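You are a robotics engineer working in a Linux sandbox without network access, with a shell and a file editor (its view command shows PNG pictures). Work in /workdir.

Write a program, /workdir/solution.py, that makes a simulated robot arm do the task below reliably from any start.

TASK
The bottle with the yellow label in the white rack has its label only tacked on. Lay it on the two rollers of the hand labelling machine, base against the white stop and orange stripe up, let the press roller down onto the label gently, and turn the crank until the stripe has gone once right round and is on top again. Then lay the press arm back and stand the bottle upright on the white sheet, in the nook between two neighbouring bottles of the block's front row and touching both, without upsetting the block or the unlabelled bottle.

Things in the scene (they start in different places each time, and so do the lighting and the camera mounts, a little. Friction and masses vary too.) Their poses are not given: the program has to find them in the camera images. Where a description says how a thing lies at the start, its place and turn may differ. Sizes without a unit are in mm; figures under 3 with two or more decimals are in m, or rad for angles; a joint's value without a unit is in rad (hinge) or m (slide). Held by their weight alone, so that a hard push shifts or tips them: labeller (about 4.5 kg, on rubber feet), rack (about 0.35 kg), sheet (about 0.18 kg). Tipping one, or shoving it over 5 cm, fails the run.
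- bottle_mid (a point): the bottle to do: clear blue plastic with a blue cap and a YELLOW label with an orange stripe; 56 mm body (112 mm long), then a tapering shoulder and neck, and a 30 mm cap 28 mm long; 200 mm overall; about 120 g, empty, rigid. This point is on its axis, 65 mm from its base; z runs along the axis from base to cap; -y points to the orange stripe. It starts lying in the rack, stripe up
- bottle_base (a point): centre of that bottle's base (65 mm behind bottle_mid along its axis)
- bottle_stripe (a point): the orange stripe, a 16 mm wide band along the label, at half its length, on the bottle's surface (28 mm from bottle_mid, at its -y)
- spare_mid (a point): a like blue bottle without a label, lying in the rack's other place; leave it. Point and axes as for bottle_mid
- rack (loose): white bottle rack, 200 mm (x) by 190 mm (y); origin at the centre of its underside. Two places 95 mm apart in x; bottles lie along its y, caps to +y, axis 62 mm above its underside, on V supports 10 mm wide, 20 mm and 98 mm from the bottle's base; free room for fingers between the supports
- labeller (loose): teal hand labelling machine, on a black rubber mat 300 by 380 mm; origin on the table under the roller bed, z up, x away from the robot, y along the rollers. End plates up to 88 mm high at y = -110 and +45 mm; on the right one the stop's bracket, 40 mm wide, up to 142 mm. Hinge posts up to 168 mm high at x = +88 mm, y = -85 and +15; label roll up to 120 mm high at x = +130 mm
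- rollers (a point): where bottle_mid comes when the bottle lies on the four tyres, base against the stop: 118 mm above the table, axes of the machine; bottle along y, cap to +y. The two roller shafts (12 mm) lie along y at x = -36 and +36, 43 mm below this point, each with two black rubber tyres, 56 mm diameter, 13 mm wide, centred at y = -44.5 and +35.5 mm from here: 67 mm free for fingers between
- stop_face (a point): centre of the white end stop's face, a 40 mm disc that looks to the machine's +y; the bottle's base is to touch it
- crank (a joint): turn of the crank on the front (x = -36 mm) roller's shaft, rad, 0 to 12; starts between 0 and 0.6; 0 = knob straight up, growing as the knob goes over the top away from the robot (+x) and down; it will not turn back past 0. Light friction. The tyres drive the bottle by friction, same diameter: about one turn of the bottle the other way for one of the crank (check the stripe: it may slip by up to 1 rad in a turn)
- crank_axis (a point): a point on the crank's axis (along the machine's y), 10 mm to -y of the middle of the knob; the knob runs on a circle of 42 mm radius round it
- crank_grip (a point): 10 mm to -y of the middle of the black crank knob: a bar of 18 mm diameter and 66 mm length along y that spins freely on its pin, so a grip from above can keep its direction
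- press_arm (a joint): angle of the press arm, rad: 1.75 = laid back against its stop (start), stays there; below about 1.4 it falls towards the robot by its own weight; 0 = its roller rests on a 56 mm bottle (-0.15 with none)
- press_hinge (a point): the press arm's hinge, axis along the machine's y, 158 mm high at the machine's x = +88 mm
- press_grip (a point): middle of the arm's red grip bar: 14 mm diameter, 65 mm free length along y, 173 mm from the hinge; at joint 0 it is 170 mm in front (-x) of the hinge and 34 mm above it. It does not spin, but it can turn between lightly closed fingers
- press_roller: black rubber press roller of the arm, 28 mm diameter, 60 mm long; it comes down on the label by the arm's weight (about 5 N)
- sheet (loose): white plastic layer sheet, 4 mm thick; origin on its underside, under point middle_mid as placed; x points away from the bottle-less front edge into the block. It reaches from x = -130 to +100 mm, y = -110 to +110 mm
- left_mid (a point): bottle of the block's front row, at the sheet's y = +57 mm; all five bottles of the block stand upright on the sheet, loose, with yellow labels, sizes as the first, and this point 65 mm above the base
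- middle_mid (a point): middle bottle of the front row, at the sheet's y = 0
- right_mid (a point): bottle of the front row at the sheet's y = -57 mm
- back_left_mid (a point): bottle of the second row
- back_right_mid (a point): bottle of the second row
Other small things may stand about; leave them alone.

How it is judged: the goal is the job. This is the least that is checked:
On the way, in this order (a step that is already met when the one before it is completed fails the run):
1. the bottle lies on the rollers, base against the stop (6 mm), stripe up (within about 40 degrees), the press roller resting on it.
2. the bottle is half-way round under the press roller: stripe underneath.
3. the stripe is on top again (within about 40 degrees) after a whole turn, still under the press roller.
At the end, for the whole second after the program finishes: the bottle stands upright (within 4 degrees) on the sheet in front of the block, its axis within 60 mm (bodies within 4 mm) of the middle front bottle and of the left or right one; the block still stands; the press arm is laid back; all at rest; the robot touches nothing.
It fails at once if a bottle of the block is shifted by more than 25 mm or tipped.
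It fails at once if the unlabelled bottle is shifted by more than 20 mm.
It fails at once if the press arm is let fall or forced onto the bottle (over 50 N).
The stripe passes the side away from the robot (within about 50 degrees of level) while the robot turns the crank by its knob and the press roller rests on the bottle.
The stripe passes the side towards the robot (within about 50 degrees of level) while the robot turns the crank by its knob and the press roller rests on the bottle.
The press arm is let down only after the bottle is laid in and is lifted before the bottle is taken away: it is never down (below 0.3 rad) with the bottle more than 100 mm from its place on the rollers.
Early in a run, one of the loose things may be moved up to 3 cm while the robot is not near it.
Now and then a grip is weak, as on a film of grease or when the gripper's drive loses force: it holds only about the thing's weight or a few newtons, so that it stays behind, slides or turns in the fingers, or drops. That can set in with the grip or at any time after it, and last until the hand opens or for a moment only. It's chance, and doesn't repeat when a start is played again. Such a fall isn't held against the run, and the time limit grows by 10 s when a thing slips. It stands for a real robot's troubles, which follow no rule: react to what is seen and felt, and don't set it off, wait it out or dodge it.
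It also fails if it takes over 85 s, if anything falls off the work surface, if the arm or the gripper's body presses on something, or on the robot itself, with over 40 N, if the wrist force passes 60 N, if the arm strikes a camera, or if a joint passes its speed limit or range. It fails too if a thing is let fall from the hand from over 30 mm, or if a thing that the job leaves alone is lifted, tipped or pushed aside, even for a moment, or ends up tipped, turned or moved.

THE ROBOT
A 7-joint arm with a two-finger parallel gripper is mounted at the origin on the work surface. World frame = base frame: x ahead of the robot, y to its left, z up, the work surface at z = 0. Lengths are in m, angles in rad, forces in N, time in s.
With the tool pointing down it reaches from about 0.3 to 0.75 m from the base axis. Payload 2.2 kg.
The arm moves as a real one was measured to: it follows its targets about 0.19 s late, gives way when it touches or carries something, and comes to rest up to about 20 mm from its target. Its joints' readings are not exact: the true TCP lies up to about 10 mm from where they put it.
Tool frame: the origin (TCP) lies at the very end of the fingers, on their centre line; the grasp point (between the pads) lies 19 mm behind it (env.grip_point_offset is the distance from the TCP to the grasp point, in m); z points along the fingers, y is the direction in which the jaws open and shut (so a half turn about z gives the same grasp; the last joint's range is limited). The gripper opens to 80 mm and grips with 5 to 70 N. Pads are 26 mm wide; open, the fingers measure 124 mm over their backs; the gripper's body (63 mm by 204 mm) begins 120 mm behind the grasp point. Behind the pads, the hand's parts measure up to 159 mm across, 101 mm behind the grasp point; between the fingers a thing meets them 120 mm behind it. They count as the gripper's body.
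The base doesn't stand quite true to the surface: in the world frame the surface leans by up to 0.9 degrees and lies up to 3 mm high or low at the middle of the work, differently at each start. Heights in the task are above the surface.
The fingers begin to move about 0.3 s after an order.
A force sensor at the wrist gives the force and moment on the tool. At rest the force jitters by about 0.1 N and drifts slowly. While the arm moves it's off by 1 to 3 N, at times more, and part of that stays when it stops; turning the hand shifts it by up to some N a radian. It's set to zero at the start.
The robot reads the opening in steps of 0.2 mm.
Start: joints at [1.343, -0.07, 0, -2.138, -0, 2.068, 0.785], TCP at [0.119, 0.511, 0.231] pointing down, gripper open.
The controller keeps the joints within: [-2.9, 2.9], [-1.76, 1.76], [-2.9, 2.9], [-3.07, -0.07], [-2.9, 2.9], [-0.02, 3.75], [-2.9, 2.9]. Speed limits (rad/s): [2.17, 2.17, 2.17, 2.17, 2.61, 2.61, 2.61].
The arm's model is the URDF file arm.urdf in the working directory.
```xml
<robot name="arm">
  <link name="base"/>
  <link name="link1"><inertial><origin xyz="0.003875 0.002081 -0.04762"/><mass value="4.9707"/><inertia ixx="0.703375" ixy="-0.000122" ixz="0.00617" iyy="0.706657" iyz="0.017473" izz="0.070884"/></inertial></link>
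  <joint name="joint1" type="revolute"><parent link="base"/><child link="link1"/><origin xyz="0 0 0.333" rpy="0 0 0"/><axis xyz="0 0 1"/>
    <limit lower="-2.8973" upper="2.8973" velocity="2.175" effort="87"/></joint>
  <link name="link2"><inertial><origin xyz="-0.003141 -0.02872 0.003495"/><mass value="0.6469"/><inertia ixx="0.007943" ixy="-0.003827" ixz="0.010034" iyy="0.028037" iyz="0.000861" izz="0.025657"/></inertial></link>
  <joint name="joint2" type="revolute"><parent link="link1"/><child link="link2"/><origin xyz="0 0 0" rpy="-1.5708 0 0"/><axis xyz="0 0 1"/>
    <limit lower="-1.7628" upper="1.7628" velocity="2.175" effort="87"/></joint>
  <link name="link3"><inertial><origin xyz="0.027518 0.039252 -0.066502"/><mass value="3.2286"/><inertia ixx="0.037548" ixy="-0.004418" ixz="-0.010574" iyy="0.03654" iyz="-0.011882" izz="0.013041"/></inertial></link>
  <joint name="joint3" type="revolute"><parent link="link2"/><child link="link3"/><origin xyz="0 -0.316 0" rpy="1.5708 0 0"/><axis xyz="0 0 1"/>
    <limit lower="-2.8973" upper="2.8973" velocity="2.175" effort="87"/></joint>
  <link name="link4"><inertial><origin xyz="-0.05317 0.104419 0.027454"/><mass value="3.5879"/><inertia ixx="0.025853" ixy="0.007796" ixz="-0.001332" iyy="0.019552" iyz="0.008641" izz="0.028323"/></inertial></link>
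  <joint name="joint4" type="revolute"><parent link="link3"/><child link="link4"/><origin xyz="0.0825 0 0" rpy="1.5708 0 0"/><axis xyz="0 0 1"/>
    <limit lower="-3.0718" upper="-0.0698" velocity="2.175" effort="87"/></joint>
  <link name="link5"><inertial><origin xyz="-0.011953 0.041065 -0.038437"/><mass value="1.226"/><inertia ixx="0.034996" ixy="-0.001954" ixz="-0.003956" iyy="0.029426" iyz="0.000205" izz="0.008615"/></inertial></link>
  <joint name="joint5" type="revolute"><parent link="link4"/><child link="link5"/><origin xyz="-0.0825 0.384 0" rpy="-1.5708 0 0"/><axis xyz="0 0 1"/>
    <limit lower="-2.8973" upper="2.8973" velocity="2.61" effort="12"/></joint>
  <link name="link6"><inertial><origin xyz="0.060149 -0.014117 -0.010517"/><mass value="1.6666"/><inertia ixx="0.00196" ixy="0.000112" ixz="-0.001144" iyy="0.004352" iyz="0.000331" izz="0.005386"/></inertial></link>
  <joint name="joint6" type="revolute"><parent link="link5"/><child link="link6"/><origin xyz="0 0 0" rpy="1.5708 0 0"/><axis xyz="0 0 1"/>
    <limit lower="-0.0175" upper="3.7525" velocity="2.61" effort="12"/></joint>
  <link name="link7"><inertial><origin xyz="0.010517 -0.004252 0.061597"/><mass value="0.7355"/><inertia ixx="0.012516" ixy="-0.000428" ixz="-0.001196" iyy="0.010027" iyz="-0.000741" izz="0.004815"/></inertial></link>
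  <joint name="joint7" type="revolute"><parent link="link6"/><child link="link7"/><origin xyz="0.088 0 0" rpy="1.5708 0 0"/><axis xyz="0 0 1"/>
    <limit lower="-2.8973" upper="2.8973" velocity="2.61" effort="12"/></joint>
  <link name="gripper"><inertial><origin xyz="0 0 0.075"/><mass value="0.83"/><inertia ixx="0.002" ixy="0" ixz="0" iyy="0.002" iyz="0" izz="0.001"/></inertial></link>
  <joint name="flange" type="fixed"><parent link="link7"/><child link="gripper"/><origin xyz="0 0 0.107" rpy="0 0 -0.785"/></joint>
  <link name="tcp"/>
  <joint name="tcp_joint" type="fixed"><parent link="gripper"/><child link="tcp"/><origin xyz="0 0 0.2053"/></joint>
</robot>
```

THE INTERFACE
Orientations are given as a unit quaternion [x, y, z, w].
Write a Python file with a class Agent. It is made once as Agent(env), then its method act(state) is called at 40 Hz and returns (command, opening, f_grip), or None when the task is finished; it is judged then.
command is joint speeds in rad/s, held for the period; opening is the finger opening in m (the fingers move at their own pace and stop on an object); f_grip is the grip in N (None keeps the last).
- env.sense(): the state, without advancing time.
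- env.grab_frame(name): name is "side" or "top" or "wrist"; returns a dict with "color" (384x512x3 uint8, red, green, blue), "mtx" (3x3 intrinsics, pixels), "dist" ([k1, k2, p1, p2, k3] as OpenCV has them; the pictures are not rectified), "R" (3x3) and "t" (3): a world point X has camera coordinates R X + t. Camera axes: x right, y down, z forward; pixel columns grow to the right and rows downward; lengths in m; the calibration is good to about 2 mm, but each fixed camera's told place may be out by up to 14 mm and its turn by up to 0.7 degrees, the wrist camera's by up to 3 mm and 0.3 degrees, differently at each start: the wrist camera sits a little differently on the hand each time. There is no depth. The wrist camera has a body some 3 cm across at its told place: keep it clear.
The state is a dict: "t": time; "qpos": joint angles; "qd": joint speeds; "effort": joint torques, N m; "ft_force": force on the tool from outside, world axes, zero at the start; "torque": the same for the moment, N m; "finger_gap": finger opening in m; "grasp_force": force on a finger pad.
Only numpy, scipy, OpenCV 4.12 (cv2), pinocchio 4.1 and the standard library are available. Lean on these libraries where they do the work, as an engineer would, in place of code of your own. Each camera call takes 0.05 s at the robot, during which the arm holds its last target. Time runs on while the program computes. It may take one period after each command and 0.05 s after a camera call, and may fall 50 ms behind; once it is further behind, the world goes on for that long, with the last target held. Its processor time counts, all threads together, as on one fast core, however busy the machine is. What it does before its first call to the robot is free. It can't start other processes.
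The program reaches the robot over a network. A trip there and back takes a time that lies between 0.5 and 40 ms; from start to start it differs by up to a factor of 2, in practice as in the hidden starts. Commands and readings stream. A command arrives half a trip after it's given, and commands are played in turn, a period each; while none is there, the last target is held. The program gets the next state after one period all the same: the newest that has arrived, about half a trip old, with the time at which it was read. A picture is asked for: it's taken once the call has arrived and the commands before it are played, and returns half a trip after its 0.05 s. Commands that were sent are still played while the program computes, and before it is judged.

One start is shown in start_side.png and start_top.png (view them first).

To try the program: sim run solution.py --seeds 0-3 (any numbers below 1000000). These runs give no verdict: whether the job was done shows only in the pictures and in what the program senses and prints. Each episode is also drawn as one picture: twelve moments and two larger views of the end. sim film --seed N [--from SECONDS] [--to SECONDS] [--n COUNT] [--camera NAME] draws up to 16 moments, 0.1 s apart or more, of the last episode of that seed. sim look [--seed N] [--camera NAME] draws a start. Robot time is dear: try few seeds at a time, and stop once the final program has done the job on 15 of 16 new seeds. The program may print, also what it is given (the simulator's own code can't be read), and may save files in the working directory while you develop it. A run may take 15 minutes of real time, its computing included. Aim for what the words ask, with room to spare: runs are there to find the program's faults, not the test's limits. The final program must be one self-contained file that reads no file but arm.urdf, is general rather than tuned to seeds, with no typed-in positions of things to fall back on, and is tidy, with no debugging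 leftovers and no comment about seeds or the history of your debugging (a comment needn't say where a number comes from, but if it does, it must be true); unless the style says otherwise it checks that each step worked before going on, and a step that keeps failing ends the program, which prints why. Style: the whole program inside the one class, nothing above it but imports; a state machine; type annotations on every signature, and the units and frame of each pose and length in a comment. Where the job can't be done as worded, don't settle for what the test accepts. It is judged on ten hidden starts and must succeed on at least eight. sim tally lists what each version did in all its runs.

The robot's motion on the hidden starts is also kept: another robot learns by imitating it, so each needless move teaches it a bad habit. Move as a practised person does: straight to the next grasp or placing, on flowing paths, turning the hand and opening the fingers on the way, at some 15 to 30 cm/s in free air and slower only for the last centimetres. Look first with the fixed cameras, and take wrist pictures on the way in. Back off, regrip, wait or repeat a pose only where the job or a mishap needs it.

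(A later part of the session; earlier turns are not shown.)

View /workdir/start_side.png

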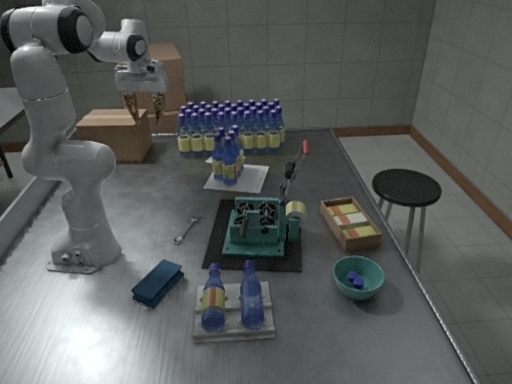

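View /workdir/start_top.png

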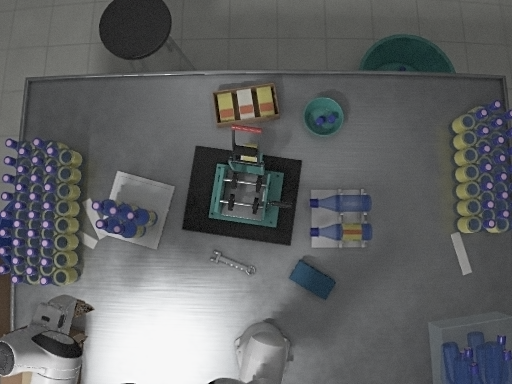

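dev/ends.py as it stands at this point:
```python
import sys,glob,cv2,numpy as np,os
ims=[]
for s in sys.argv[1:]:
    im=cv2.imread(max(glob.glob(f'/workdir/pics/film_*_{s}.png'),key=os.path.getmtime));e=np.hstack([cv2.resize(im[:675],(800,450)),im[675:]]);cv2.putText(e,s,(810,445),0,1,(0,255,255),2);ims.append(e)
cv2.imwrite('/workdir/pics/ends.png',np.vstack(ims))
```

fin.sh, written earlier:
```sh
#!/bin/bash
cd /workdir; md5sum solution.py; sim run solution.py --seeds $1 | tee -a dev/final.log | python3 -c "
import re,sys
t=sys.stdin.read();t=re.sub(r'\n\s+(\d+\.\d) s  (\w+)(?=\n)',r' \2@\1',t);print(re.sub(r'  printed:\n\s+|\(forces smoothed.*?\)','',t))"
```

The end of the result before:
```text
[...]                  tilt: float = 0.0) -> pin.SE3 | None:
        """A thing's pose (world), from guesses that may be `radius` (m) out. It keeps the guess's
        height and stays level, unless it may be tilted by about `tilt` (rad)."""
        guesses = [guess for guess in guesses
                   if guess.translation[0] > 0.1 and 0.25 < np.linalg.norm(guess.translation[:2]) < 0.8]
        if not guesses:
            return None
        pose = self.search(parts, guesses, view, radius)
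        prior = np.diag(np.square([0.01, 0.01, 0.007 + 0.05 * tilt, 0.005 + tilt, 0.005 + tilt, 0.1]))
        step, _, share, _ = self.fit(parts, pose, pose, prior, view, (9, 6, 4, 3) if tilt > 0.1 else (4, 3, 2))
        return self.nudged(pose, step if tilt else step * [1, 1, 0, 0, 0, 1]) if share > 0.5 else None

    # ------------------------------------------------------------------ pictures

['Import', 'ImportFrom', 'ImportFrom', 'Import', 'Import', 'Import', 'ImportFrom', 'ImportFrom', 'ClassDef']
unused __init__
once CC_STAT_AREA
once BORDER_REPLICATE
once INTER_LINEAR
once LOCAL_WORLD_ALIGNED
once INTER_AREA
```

```bash
cd /workdir && dev/fin.sh 104-107 && python3 dev/ends.py 104 105 106 107
```

```text
2de01b8c488e351d735aebe807be6244  solution.py
seed 104: ran (40.05 s, 0.07 s of it while the program computed)
  peaks : {'wrist_N': 5.75, 'joint_speed': 0.59}
  printed: survey@0.0 pick@0.2 load@5.7
     10.1 s  gap to the stop: -0.5 mm
     10.1 s  stripe: -0.03 rad from the top lower_press@10.1 crank@16.2 raise_press@24.0
     29.8 s  stripe: 0.10 rad from the top fetch@29.8 stand@32.8 check@37.8
     38.7 s  gaps to the neighbours: 0.2 and 0.4 mm done@38.7
seed 105: ran (40.78 s, 0.07 s of it while the program computed)
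  peaks : {'wrist_N': 5.67, 'joint_speed': 0.63}
  printed: survey@0.0 pick@0.2 load@5.8
     10.6 s  gap to the stop: -0.7 mm
     10.6 s  stripe: -0.03 rad from the top lower_press@10.6 crank@16.9 raise_press@24.9
     30.6 s  stripe: -0.07 rad from the top fetch@30.6 stand@33.6 check@38.6
     39.4 s  gaps to the neighbours: 0.7 and 0.7 mm done@39.4
seed 106: ran (40.8 s, 0.07 s of it while the program computed)
  peaks : {'wrist_N': 5.11, 'joint_speed': 0.6}
  printed: survey@0.0 pick@0.2 load@5.9
     10.5 s  gap to the stop: -0.1 mm
     10.5 s  stripe: -0.03 rad from the top lower_press@10.5 crank@16.8 raise_press@24.9
     30.6 s  stripe: 0.00 rad from the top fetch@30.6 stand@33.6 check@38.6
     39.5 s  gaps to the neighbours: 0.2 and 0.3 mm done@39.5
seed 107: ran (40.39 s, 0.07 s of it while the program computed)
  peaks : {'wrist_N': 5.4, 'joint_speed': 0.65}
  printed: survey@0.0 pick@0.2 load@5.8
     10.2 s  gap to the stop: -0.2 mm
     10.2 s  stripe: 0.03 rad from the top lower_press@10.2 crank@16.4 raise_press@24.5
     30.3 s  stripe: 0.07 rad from the top fetch@30.3 stand@33.3 check@38.2
     39.0 s  gaps to the neighbours: 0.5 and 0.6 mm done@39.0
seed 104 drawn, picture: /workdir/pics/film_46_104.png
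seed 105 drawn, picture: /workdir/pics/film_46_105.png
seed 106 drawn, picture: /workdir/pics/film_46_106.png
seed 107 drawn, picture: /workdir/pics/film_46_107.png
4 run
```

View /workdir/pics/ends.png

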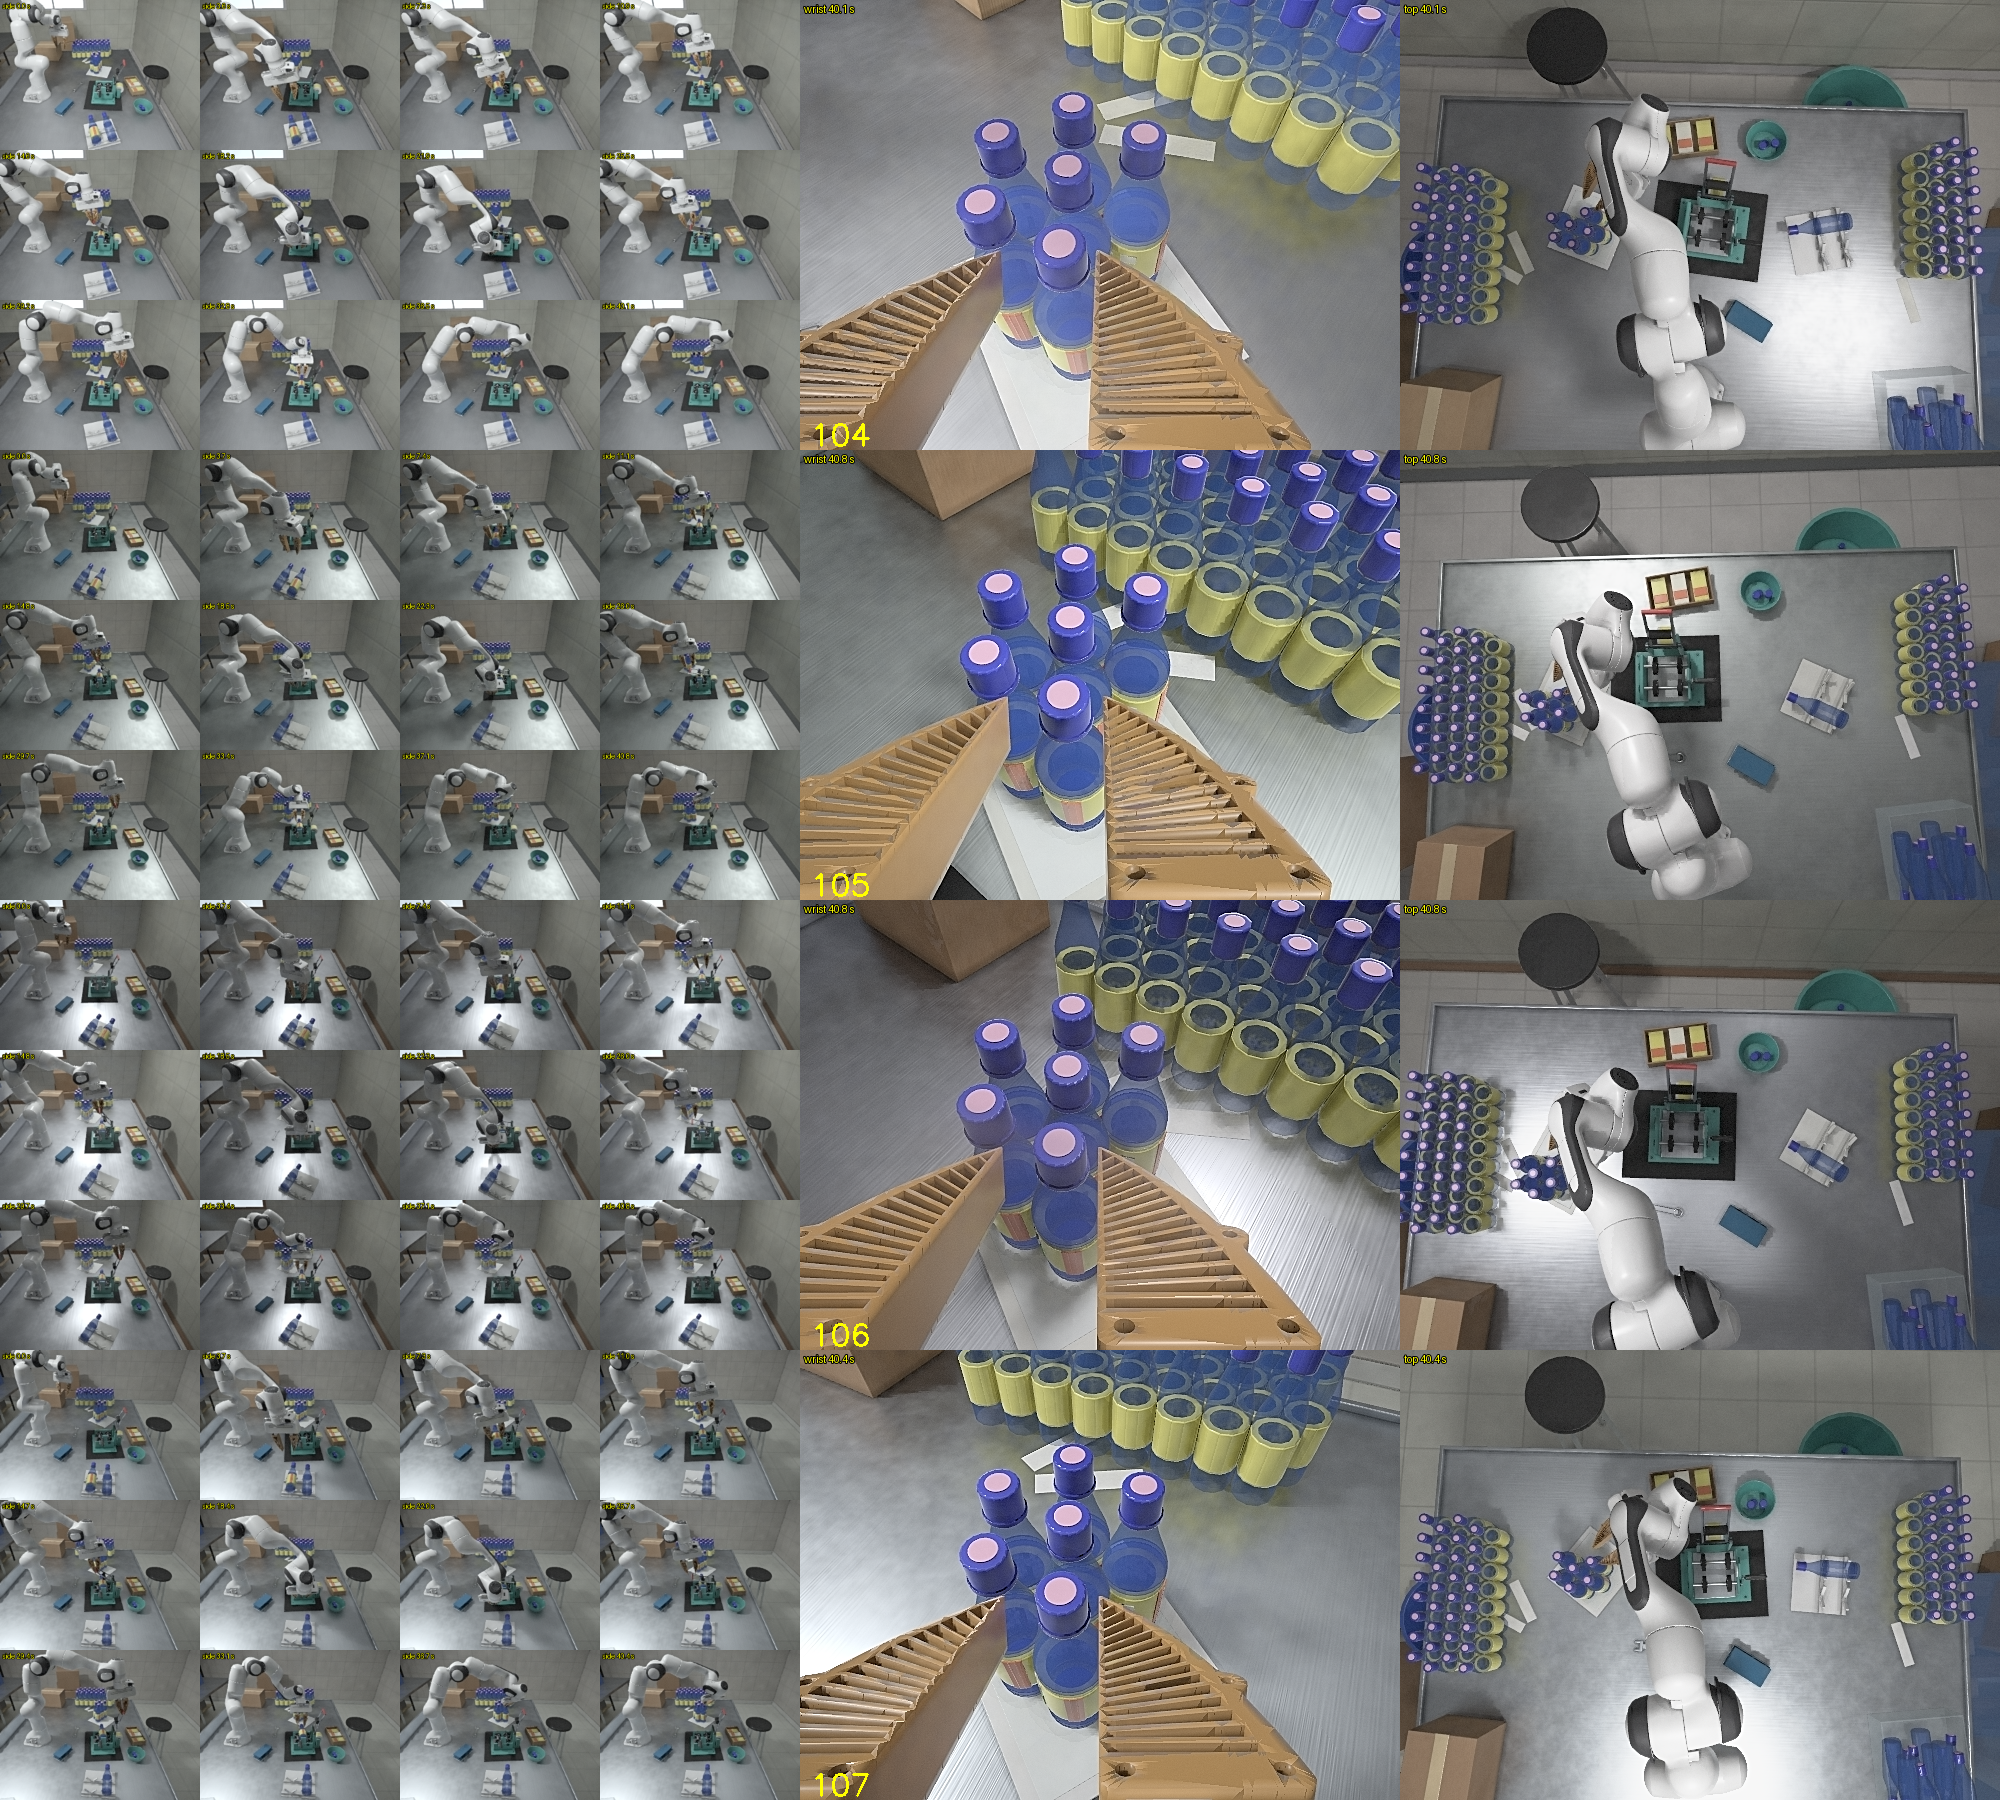

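```bash
cd /workdir && dev/fin.sh 108-111 && python3 dev/ends.py 108 109 110 111
```

```text
2de01b8c488e351d735aebe807be6244  solution.py
seed 108: ran (39.65 s, 0.07 s of it while the program computed)
  peaks : {'wrist_N': 6.59, 'joint_speed': 0.65}
  printed: survey@0.0 pick@0.2 load@5.5
      9.7 s  gap to the stop: -0.0 mm
      9.7 s  stripe: -0.07 rad from the top lower_press@9.7 crank@15.9 raise_press@23.7
     29.4 s  stripe: 0.21 rad from the top fetch@29.4 stand@32.4 check@37.4
     38.3 s  gaps to the neighbours: 0.2 and 0.2 mm done@38.3
seed 109: ran (40.48 s, 0.06 s of it while the program computed)
  peaks : {'wrist_N': 6.6, 'joint_speed': 0.61}
  printed: survey@0.0 pick@0.2 load@5.9
     10.5 s  gap to the stop: -0.3 mm
     10.5 s  stripe: -0.03 rad from the top lower_press@10.5 crank@16.7 raise_press@24.5
     30.2 s  stripe: 0.10 rad from the top fetch@30.2 stand@33.2 check@38.3
     39.1 s  gaps to the neighbours: 0.1 and 0.1 mm done@39.1
seed 110: ran (39.64 s, 0.09 s of it while the program computed)
  peaks : {'wrist_N': 5.66, 'joint_speed': 0.62}
  printed: survey@0.0 pick@0.2 load@5.5
      9.6 s  gap to the stop: -0.4 mm
      9.6 s  stripe: -0.03 rad from the top lower_press@9.6 crank@15.8 raise_press@23.6
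     29.3 s  stripe: 0.07 rad from the top fetch@29.3 stand@32.3 check@37.4
     38.3 s  gaps to the neighbours: 0.2 and 0.1 mm done@38.3
seed 111: ran (40.13 s, 0.07 s of it while the program computed)
  peaks : {'wrist_N': 5.39, 'joint_speed': 0.67}
  printed: survey@0.0 pick@0.2 load@5.7
      9.9 s  gap to the stop: -0.5 mm
      9.9 s  stripe: 0.03 rad from the top lower_press@9.9 crank@16.1 raise_press@24.1
     29.9 s  stripe: 0.07 rad from the top fetch@29.9 stand@32.9 check@37.9
     38.8 s  gaps to the neighbours: 0.2 and 0.2 mm done@38.8
seed 108 drawn, picture: /workdir/pics/film_50_108.png
seed 109 drawn, picture: /workdir/pics/film_50_109.png
seed 110 drawn, picture: /workdir/pics/film_50_110.png
seed 111 drawn, picture: /workdir/pics/film_50_111.png
4 run
```

View /workdir/pics/ends.png

```bash
cd /workdir && md5sum solution.py && cat dev/fin.sh && tail -n 60 dev/final.log
```

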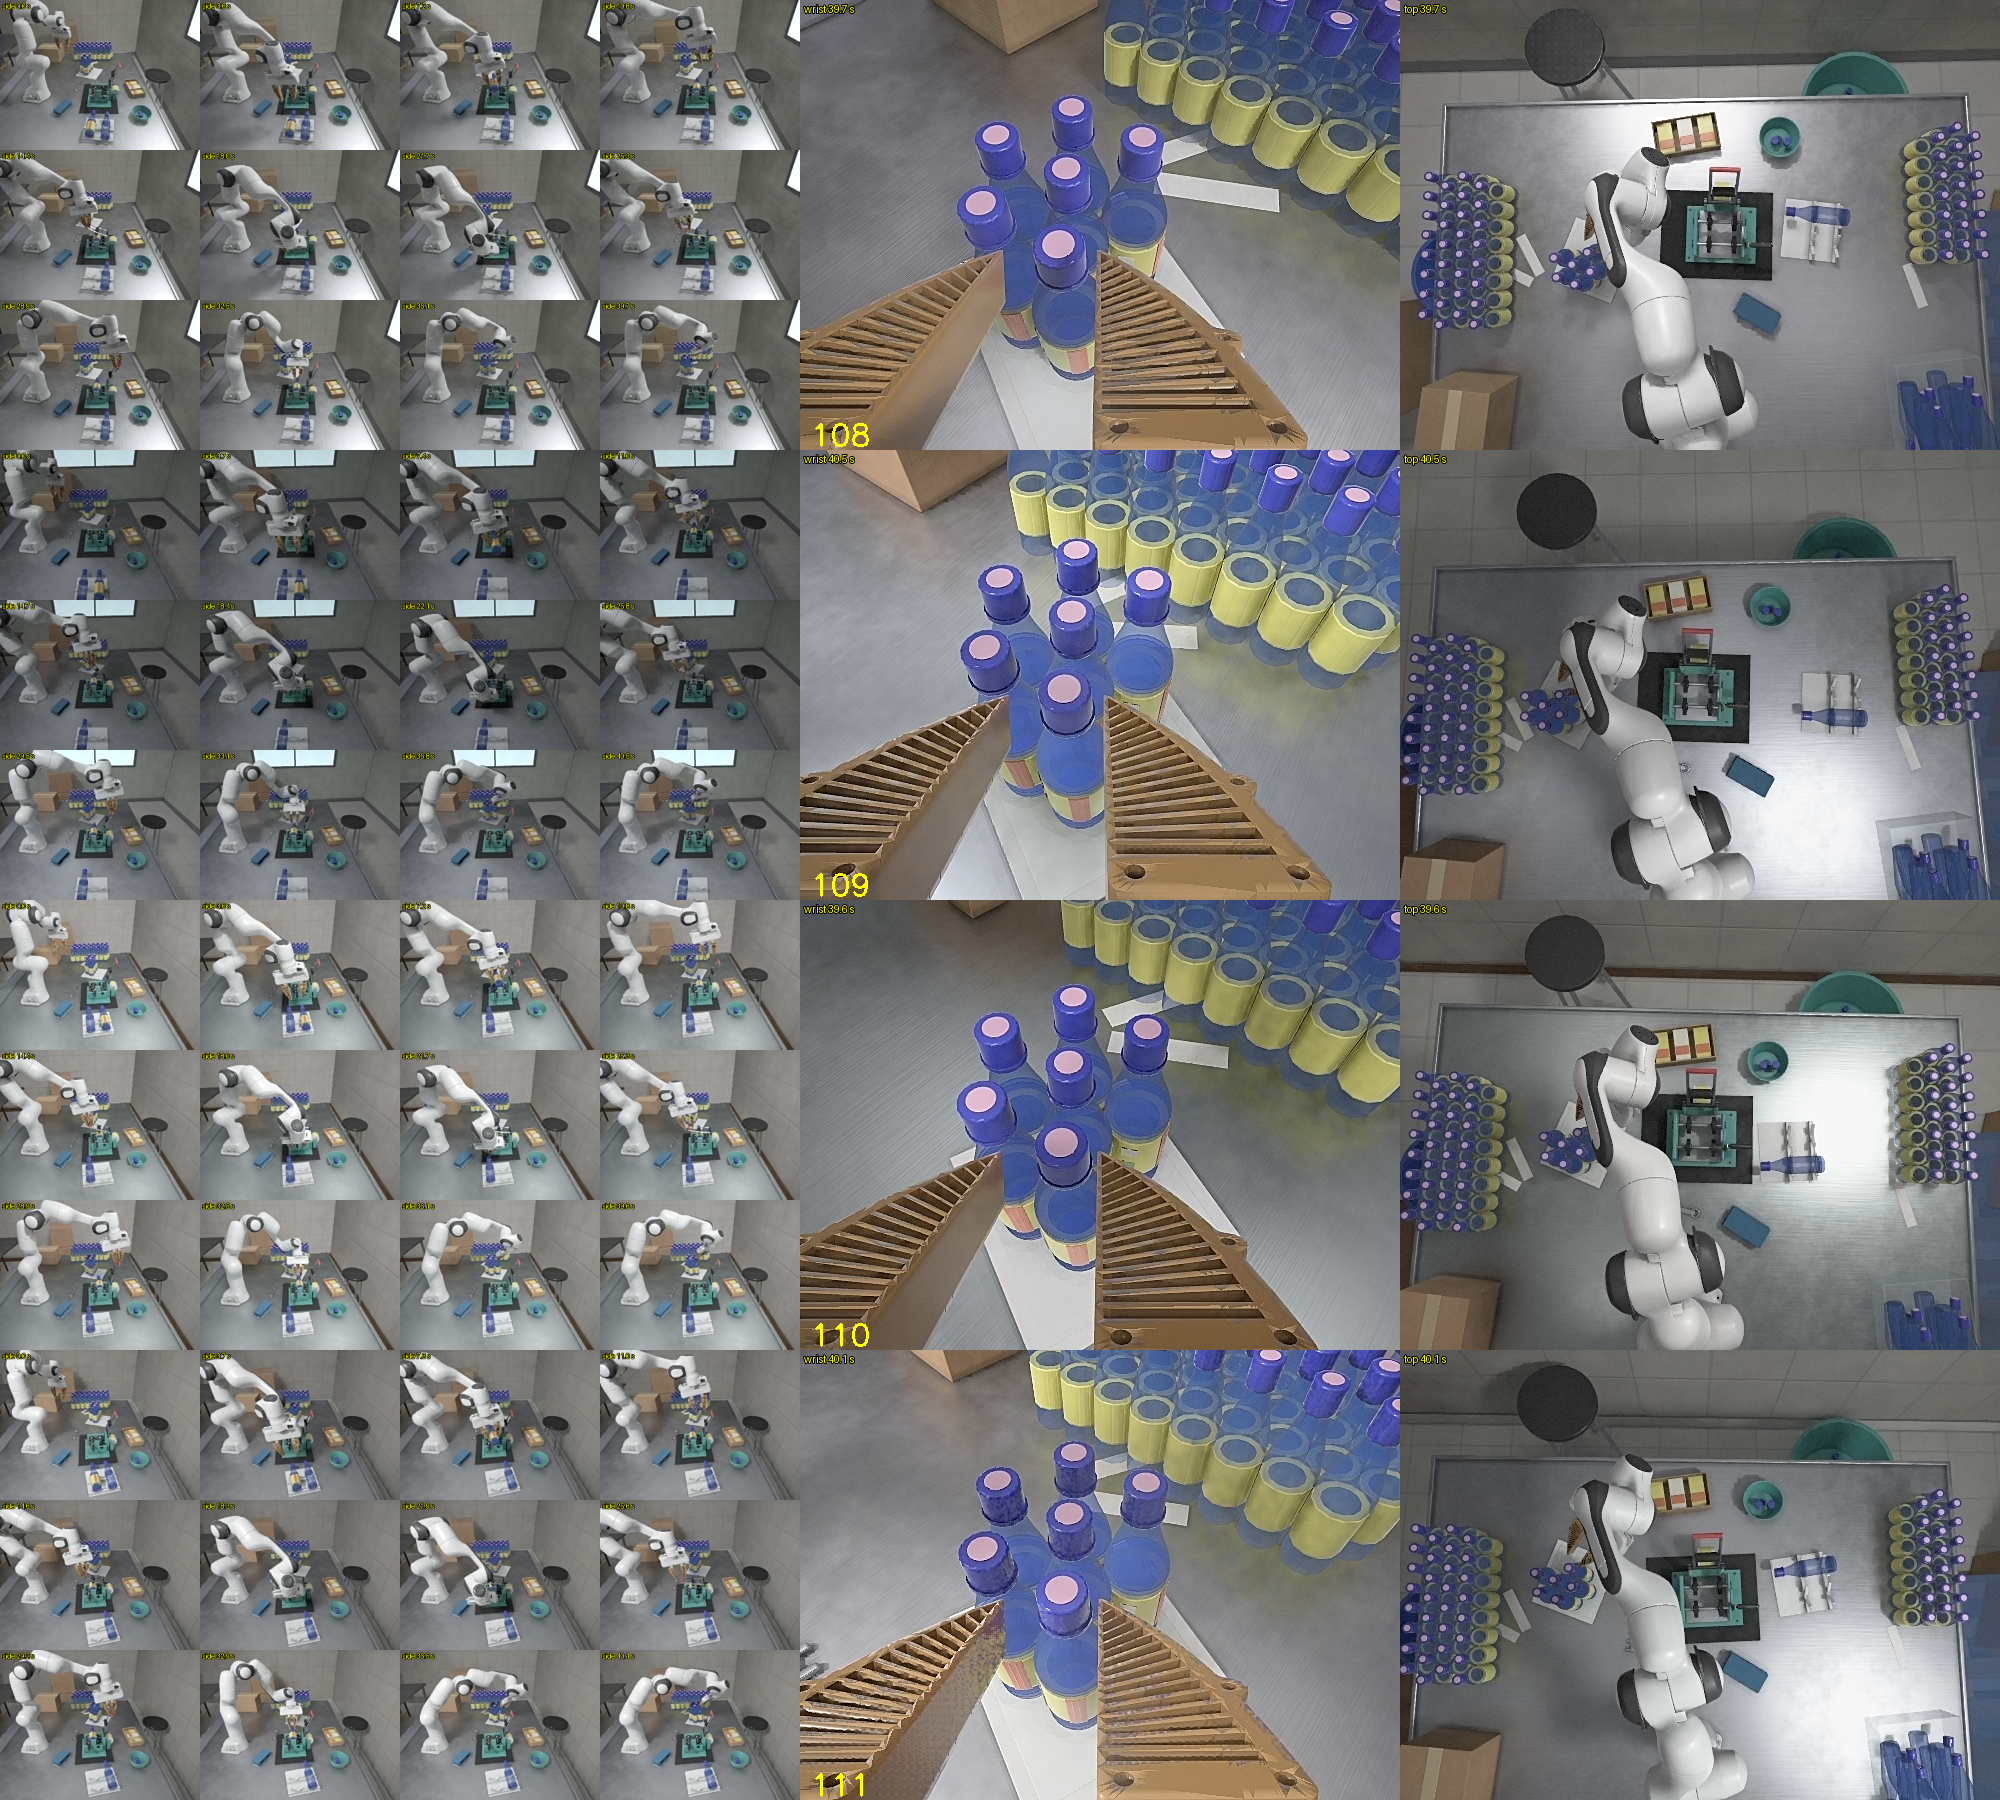

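```text
2de01b8c488e351d735aebe807be6244  solution.py
#!/bin/bash
cd /workdir; md5sum solution.py; sim run solution.py --seeds $1 | tee -a dev/final.log | python3 -c "
import re,sys
t=sys.stdin.read();t=re.sub(r'\n\s+(\d+\.\d) s  (\w+)(?=\n)',r' \2@\1',t);print(re.sub(r'  printed:\n\s+|\(forces smoothed.*?\)','',t))"
     32.4 s  stand
     37.4 s  check
     38.3 s  gaps to the neighbours: 0.2 and 0.2 mm
     38.3 s  done
seed 109: ran (40.48 s, 0.06 s of it while the program computed)
  peaks (forces smoothed over 0.04 s; joint_speed as a share of its limit): {'wrist_N': 6.6, 'joint_speed': 0.61}
  printed:
      0.0 s  survey
      0.2 s  pick
      5.9 s  load
     10.5 s  gap to the stop: -0.3 mm
     10.5 s  stripe: -0.03 rad from the top
     10.5 s  lower_press
     16.7 s  crank
     24.5 s  raise_press
     30.2 s  stripe: 0.10 rad from the top
     30.2 s  fetch
     33.2 s  stand
     38.3 s  check
     39.1 s  gaps to the neighbours: 0.1 and 0.1 mm
     39.1 s  done
seed 110: ran (39.64 s, 0.09 s of it while the program computed)
  peaks (forces smoothed over 0.04 s; joint_speed as a share of its limit): {'wrist_N': 5.66, 'joint_speed': 0.62}
  printed:
      0.0 s  survey
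      0.2 s  pick
      5.5 s  load
      9.6 s  gap to the stop: -0.4 mm
      9.6 s  stripe: -0.03 rad from the top
      9.6 s  lower_press
     15.8 s  crank
     23.6 s  raise_press
     29.3 s  stripe: 0.07 rad from the top
     29.3 s  fetch
     32.3 s  stand
     37.4 s  check
     38.3 s  gaps to the neighbours: 0.2 and 0.1 mm
     38.3 s  done
seed 111: ran (40.13 s, 0.07 s of it while the program computed)
  peaks (forces smoothed over 0.04 s; joint_speed as a share of its limit): {'wrist_N': 5.39, 'joint_speed': 0.67}
  printed:
      0.0 s  survey
      0.2 s  pick
      5.7 s  load
      9.9 s  gap to the stop: -0.5 mm
      9.9 s  stripe: 0.03 rad from the top
      9.9 s  lower_press
     16.1 s  crank
     24.1 s  raise_press
     29.9 s  stripe: 0.07 rad from the top
     29.9 s  fetch
     32.9 s  stand
     37.9 s  check
     38.8 s  gaps to the neighbours: 0.2 and 0.2 mm
     38.8 s  done
seed 108 drawn, picture: /workdir/pics/film_50_108.png
seed 109 drawn, picture: /workdir/pics/film_50_109.png
seed 110 drawn, picture: /workdir/pics/film_50_110.png
seed 111 drawn, picture: /workdir/pics/film_50_111.png
4 run
```

```bash
cd /workdir && dev/fin.sh 112-115 && python3 dev/ends.py 112 113 114 115
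```

```text
2de01b8c488e351d735aebe807be6244  solution.py
seed 112: ran (39.98 s, 0.07 s of it while the program computed)
  peaks : {'wrist_N': 5.73, 'joint_speed': 0.65}
  printed: survey@0.0 pick@0.2 load@5.3
      9.5 s  gap to the stop: -1.5 mm
      9.5 s  stripe: -0.03 rad from the top lower_press@9.5 crank@15.8 raise_press@23.9
     29.7 s  stripe: -0.14 rad from the top fetch@29.7 stand@32.7 check@37.8
     38.6 s  gaps to the neighbours: 1.3 and 0.6 mm done@38.6
seed 113: ran (40.53 s, 0.06 s of it while the program computed)
  peaks : {'wrist_N': 6.72, 'joint_speed': 0.65}
  printed: survey@0.0 pick@0.2 load@5.9
     10.3 s  gap to the stop: -0.3 mm
     10.3 s  stripe: 0.03 rad from the top lower_press@10.3 crank@16.5 raise_press@24.6
     30.3 s  stripe: -0.03 rad from the top fetch@30.3 stand@33.3 check@38.3
     39.2 s  gaps to the neighbours: 0.6 and 0.7 mm done@39.2
seed 114: ran (39.71 s, 0.09 s of it while the program computed)
  peaks : {'wrist_N': 7.15, 'joint_speed': 0.66}
  printed: survey@0.0 pick@0.2 load@5.4
      9.5 s  gap to the stop: -0.1 mm
      9.5 s  stripe: -0.07 rad from the top lower_press@9.5 crank@15.8 raise_press@23.7
     29.5 s  stripe: 0.00 rad from the top fetch@29.5 stand@32.5 check@37.5
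     38.4 s  gaps to the neighbours: 0.6 and 0.7 mm done@38.4
seed 115: ran (39.68 s, 0.07 s of it while the program computed)
  peaks : {'wrist_N': 5.5, 'joint_speed': 0.59}
  printed: survey@0.0 pick@0.2 load@5.3
      9.6 s  gap to the stop: 0.0 mm
      9.6 s  stripe: -0.03 rad from the top lower_press@9.6 crank@15.8 raise_press@23.7
     29.5 s  stripe: 0.07 rad from the top fetch@29.5 stand@32.5 check@37.5
     38.3 s  gaps to the neighbours: 0.3 and 0.4 mm done@38.3
seed 112 drawn, picture: /workdir/pics/film_54_112.png
seed 113 drawn, picture: /workdir/pics/film_54_113.png
seed 114 drawn, picture: /workdir/pics/film_54_114.png
seed 115 drawn, picture: /workdir/pics/film_54_115.png
4 run
```

View /workdir/pics/ends.png

```bash
cd /workdir && sim tally; md5sum solution.py; wc -l solution.py; sed -n 1,40p solution.py; grep -nE "slip|again|gave|weak|lost" dev/final.log
```

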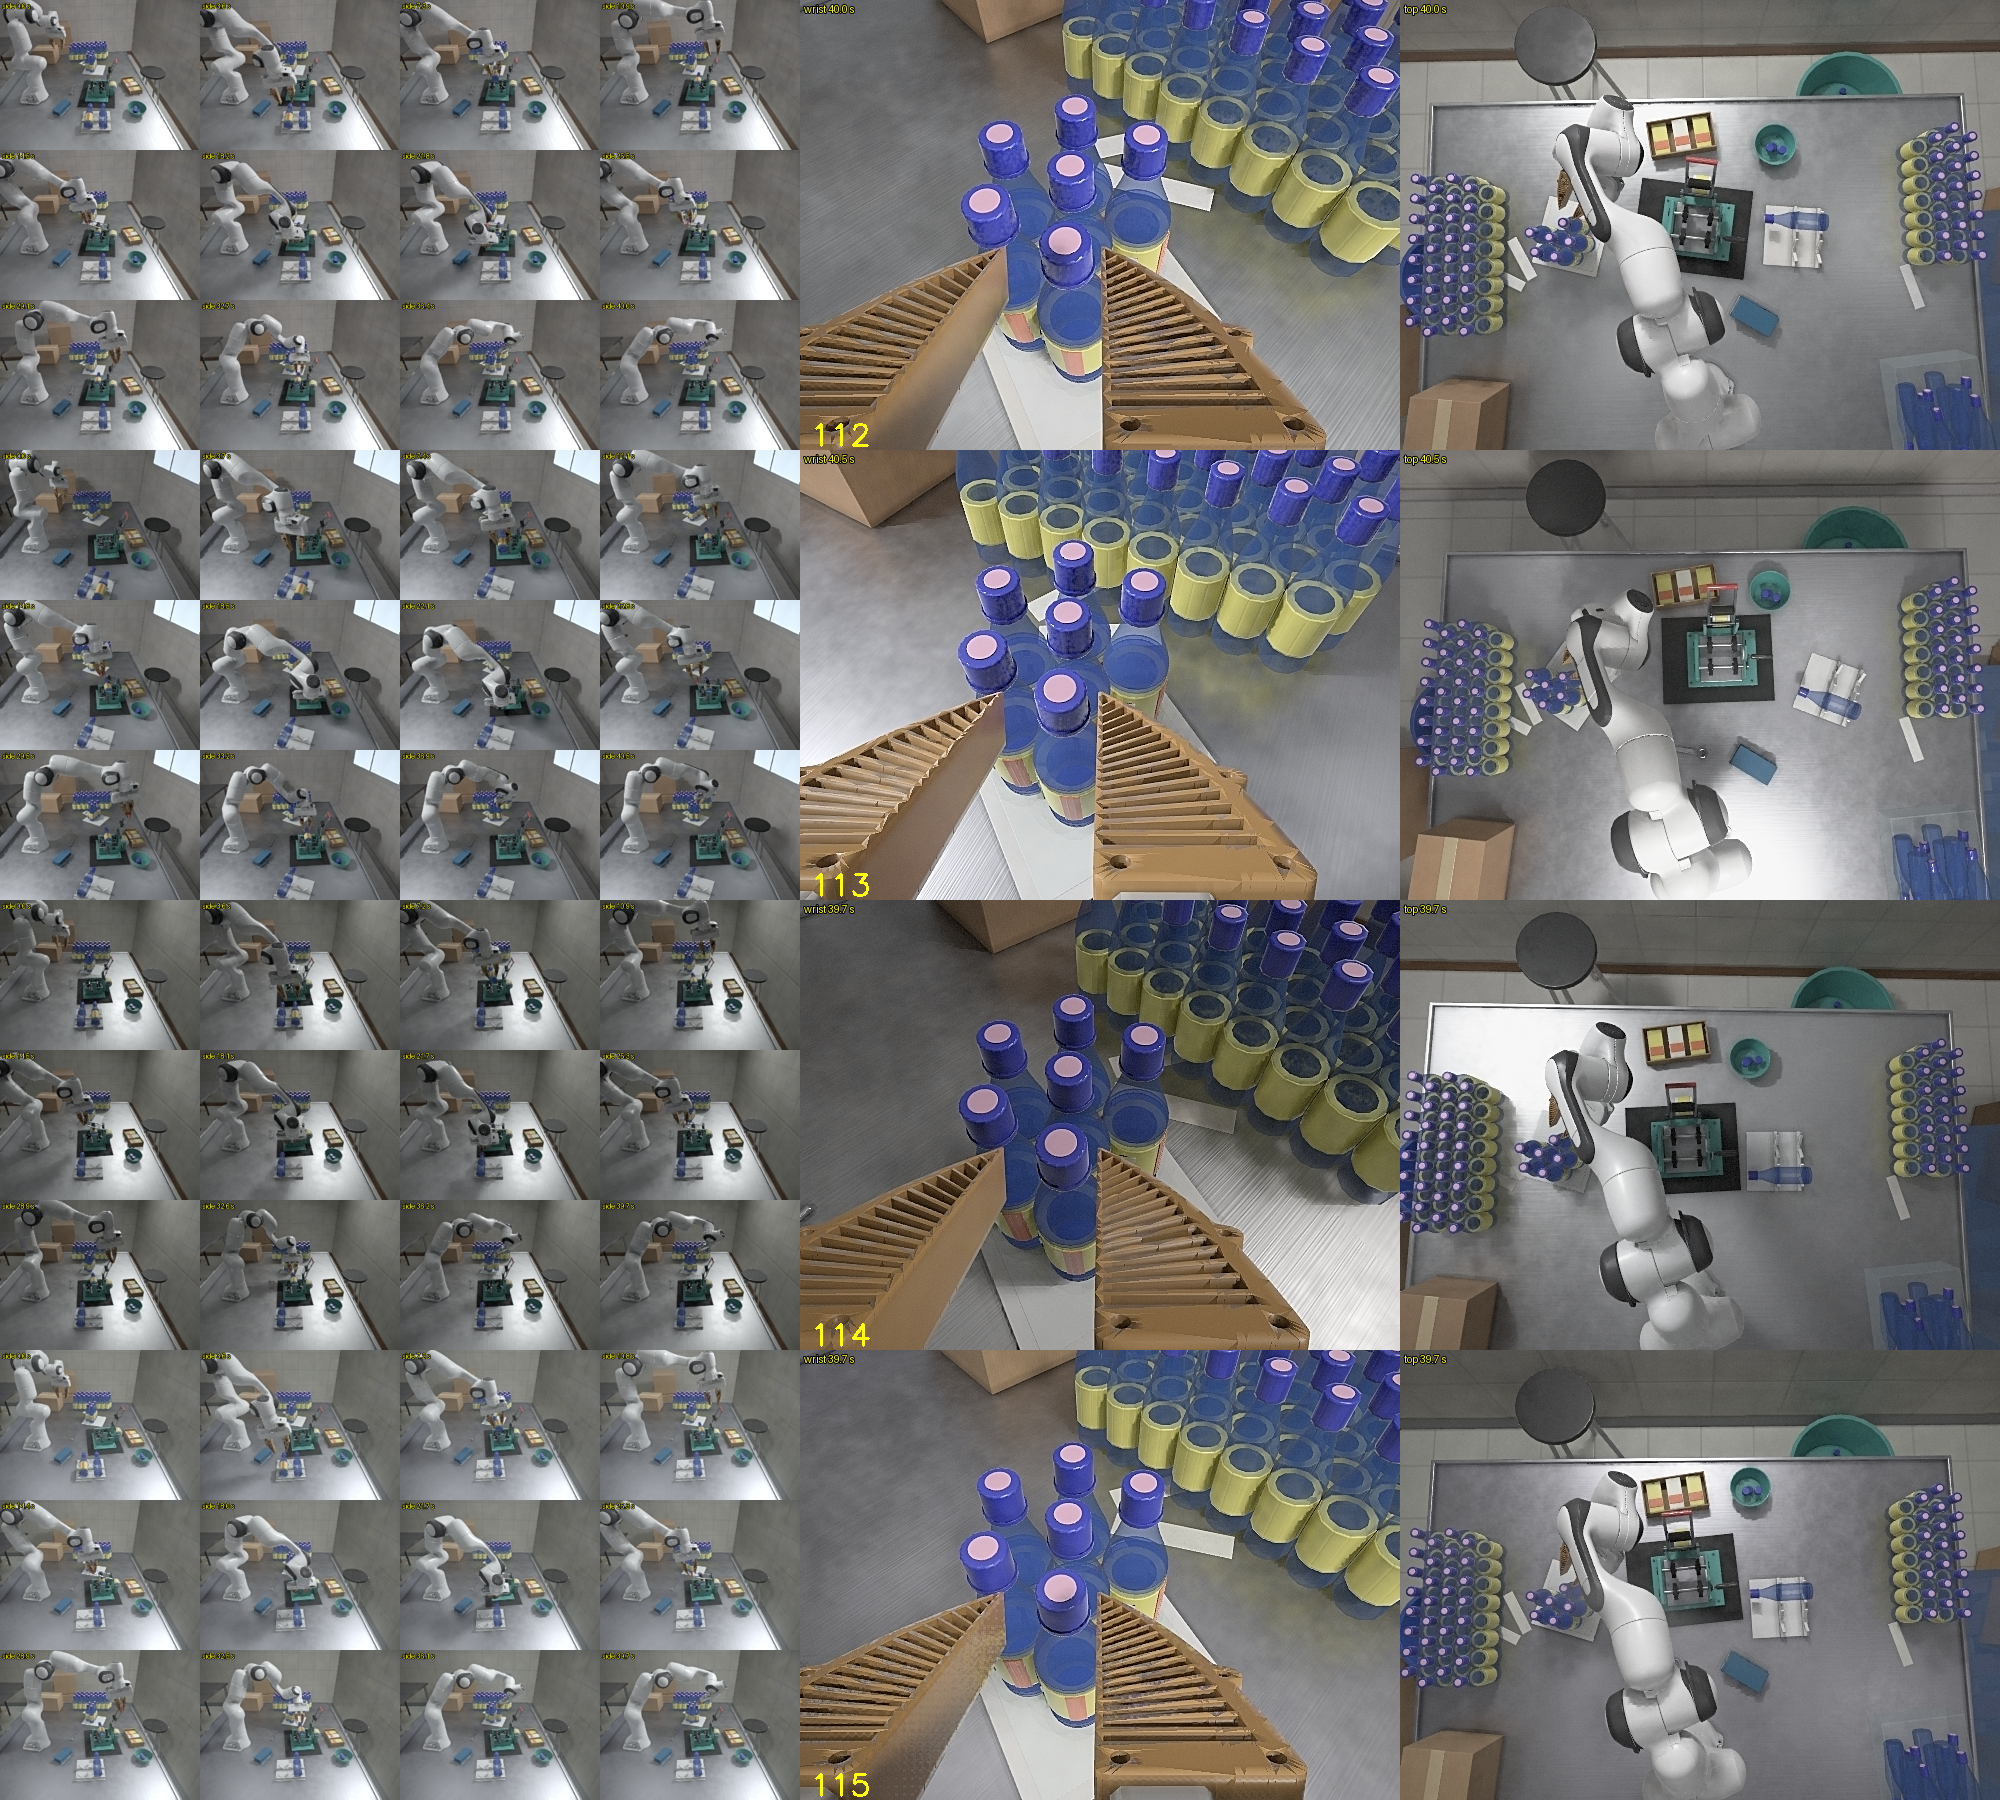

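```text
version 1, dev/grab.py: 2 runs, on seeds 0-1; peak wrist force 0 N, highest fall 0 mm, largest shift of a thing to be left alone 0 mm
version 2, dev/grab.py: 24 runs, on seeds 0-23; peak wrist force 0 N, highest fall 0 mm, largest shift of a thing to be left alone 0 mm
version 3, dev/probe.py: 1 runs, on seeds 0; peak wrist force 2 N, highest fall 0 mm, largest shift of a thing to be left alone 0 mm
version 4, dev/logged.py: 1 runs, on seeds 0; peak wrist force 14 N, highest fall 0 mm, largest shift of a thing to be left alone 0 mm
version 5, dev/logged.py: 1 runs, on seeds 1; peak wrist force 6 N, highest fall 0 mm, largest shift of a thing to be left alone 1 mm
version 6, dev/logged.py: 4 runs, on seeds 2-5; peak wrist force 10 N, highest fall 2 mm, largest shift of a thing to be left alone 2 mm
version 7, dev/logged.py: 1 runs, on seeds 6; peak wrist force 9 N, highest fall 0 mm, largest shift of a thing to be left alone 1 mm
version 8, dev/logged.py: 1 runs, on seeds 7; peak wrist force 6 N, highest fall 98 mm, largest shift of a thing to be left alone 1 mm
version 9, dev/logged.py: 1 runs, on seeds 8; peak wrist force 15 N, highest fall 0 mm, largest shift of a thing to be left alone 2 mm
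version 10, dev/logged.py: 1 runs, on seeds 9; peak wrist force 27 N, highest fall 152 mm, largest shift of a thing to be left alone 1 mm
version 11, dev/logged.py: 1 runs, on seeds 9; peak wrist force 10 N, highest fall 120 mm, largest shift of a thing to be left alone 2 mm
version 12, solution.py as it stands: 16 runs, on seeds 100-115; peak wrist force 7 N, highest fall 2 mm, largest shift of a thing to be left alone 2 mm
2de01b8c488e351d735aebe807be6244  solution.py
1429 solution.py
import itertools
from collections import Counter, deque
from typing import Any, Callable, Generator, Iterator, NamedTuple, Sequence

import cv2
import numpy as np
import pinocchio as pin
from scipy.linalg import block_diag
from scipy.sparse.csgraph import connected_components


class Agent:
    """Labels a bottle on the hand labelling machine and stands it in the block.

    The job is a state machine (see `run`). The top camera finds the things. Their outlines are
    then fitted to wrist pictures on the way in, and a Kalman filter turns the fits into the
    things' poses and a calibration of the joint readings and the camera's mount.

    Units: m, rad, N and s, unless a comment says mm or px. Frames:
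      world    the robot's base.
      hand     the tool frame, moved to the grasp point: z along the fingers, y across the jaws.
      machine  the labeller's: on the table, z up, x away from the robot, y along the rollers.
      bottle   at bottle_mid: y along the axis to the cap, z to the stripe.
      block    on the table under the middle front bottle: z up, x into the block.
    """

    Motion = Iterator[None]               # yields once per control period
    State = Generator[None, None, str]    # a motion that returns the name of the next state

    class Mishap(Exception):
        """A step went wrong; the argument says how."""

    class View(NamedTuple):
        """A picture with its camera."""
        image: np.ndarray     # red, green, blue
        camera: pin.SE3       # m, the camera in the frame that the things' poses are given in
        mtx: np.ndarray       # px
        dist: np.ndarray
        hidden: np.ndarray    # non-zero where something else covers the view

7:      6.2 s  load: it slipped from the fingers
```

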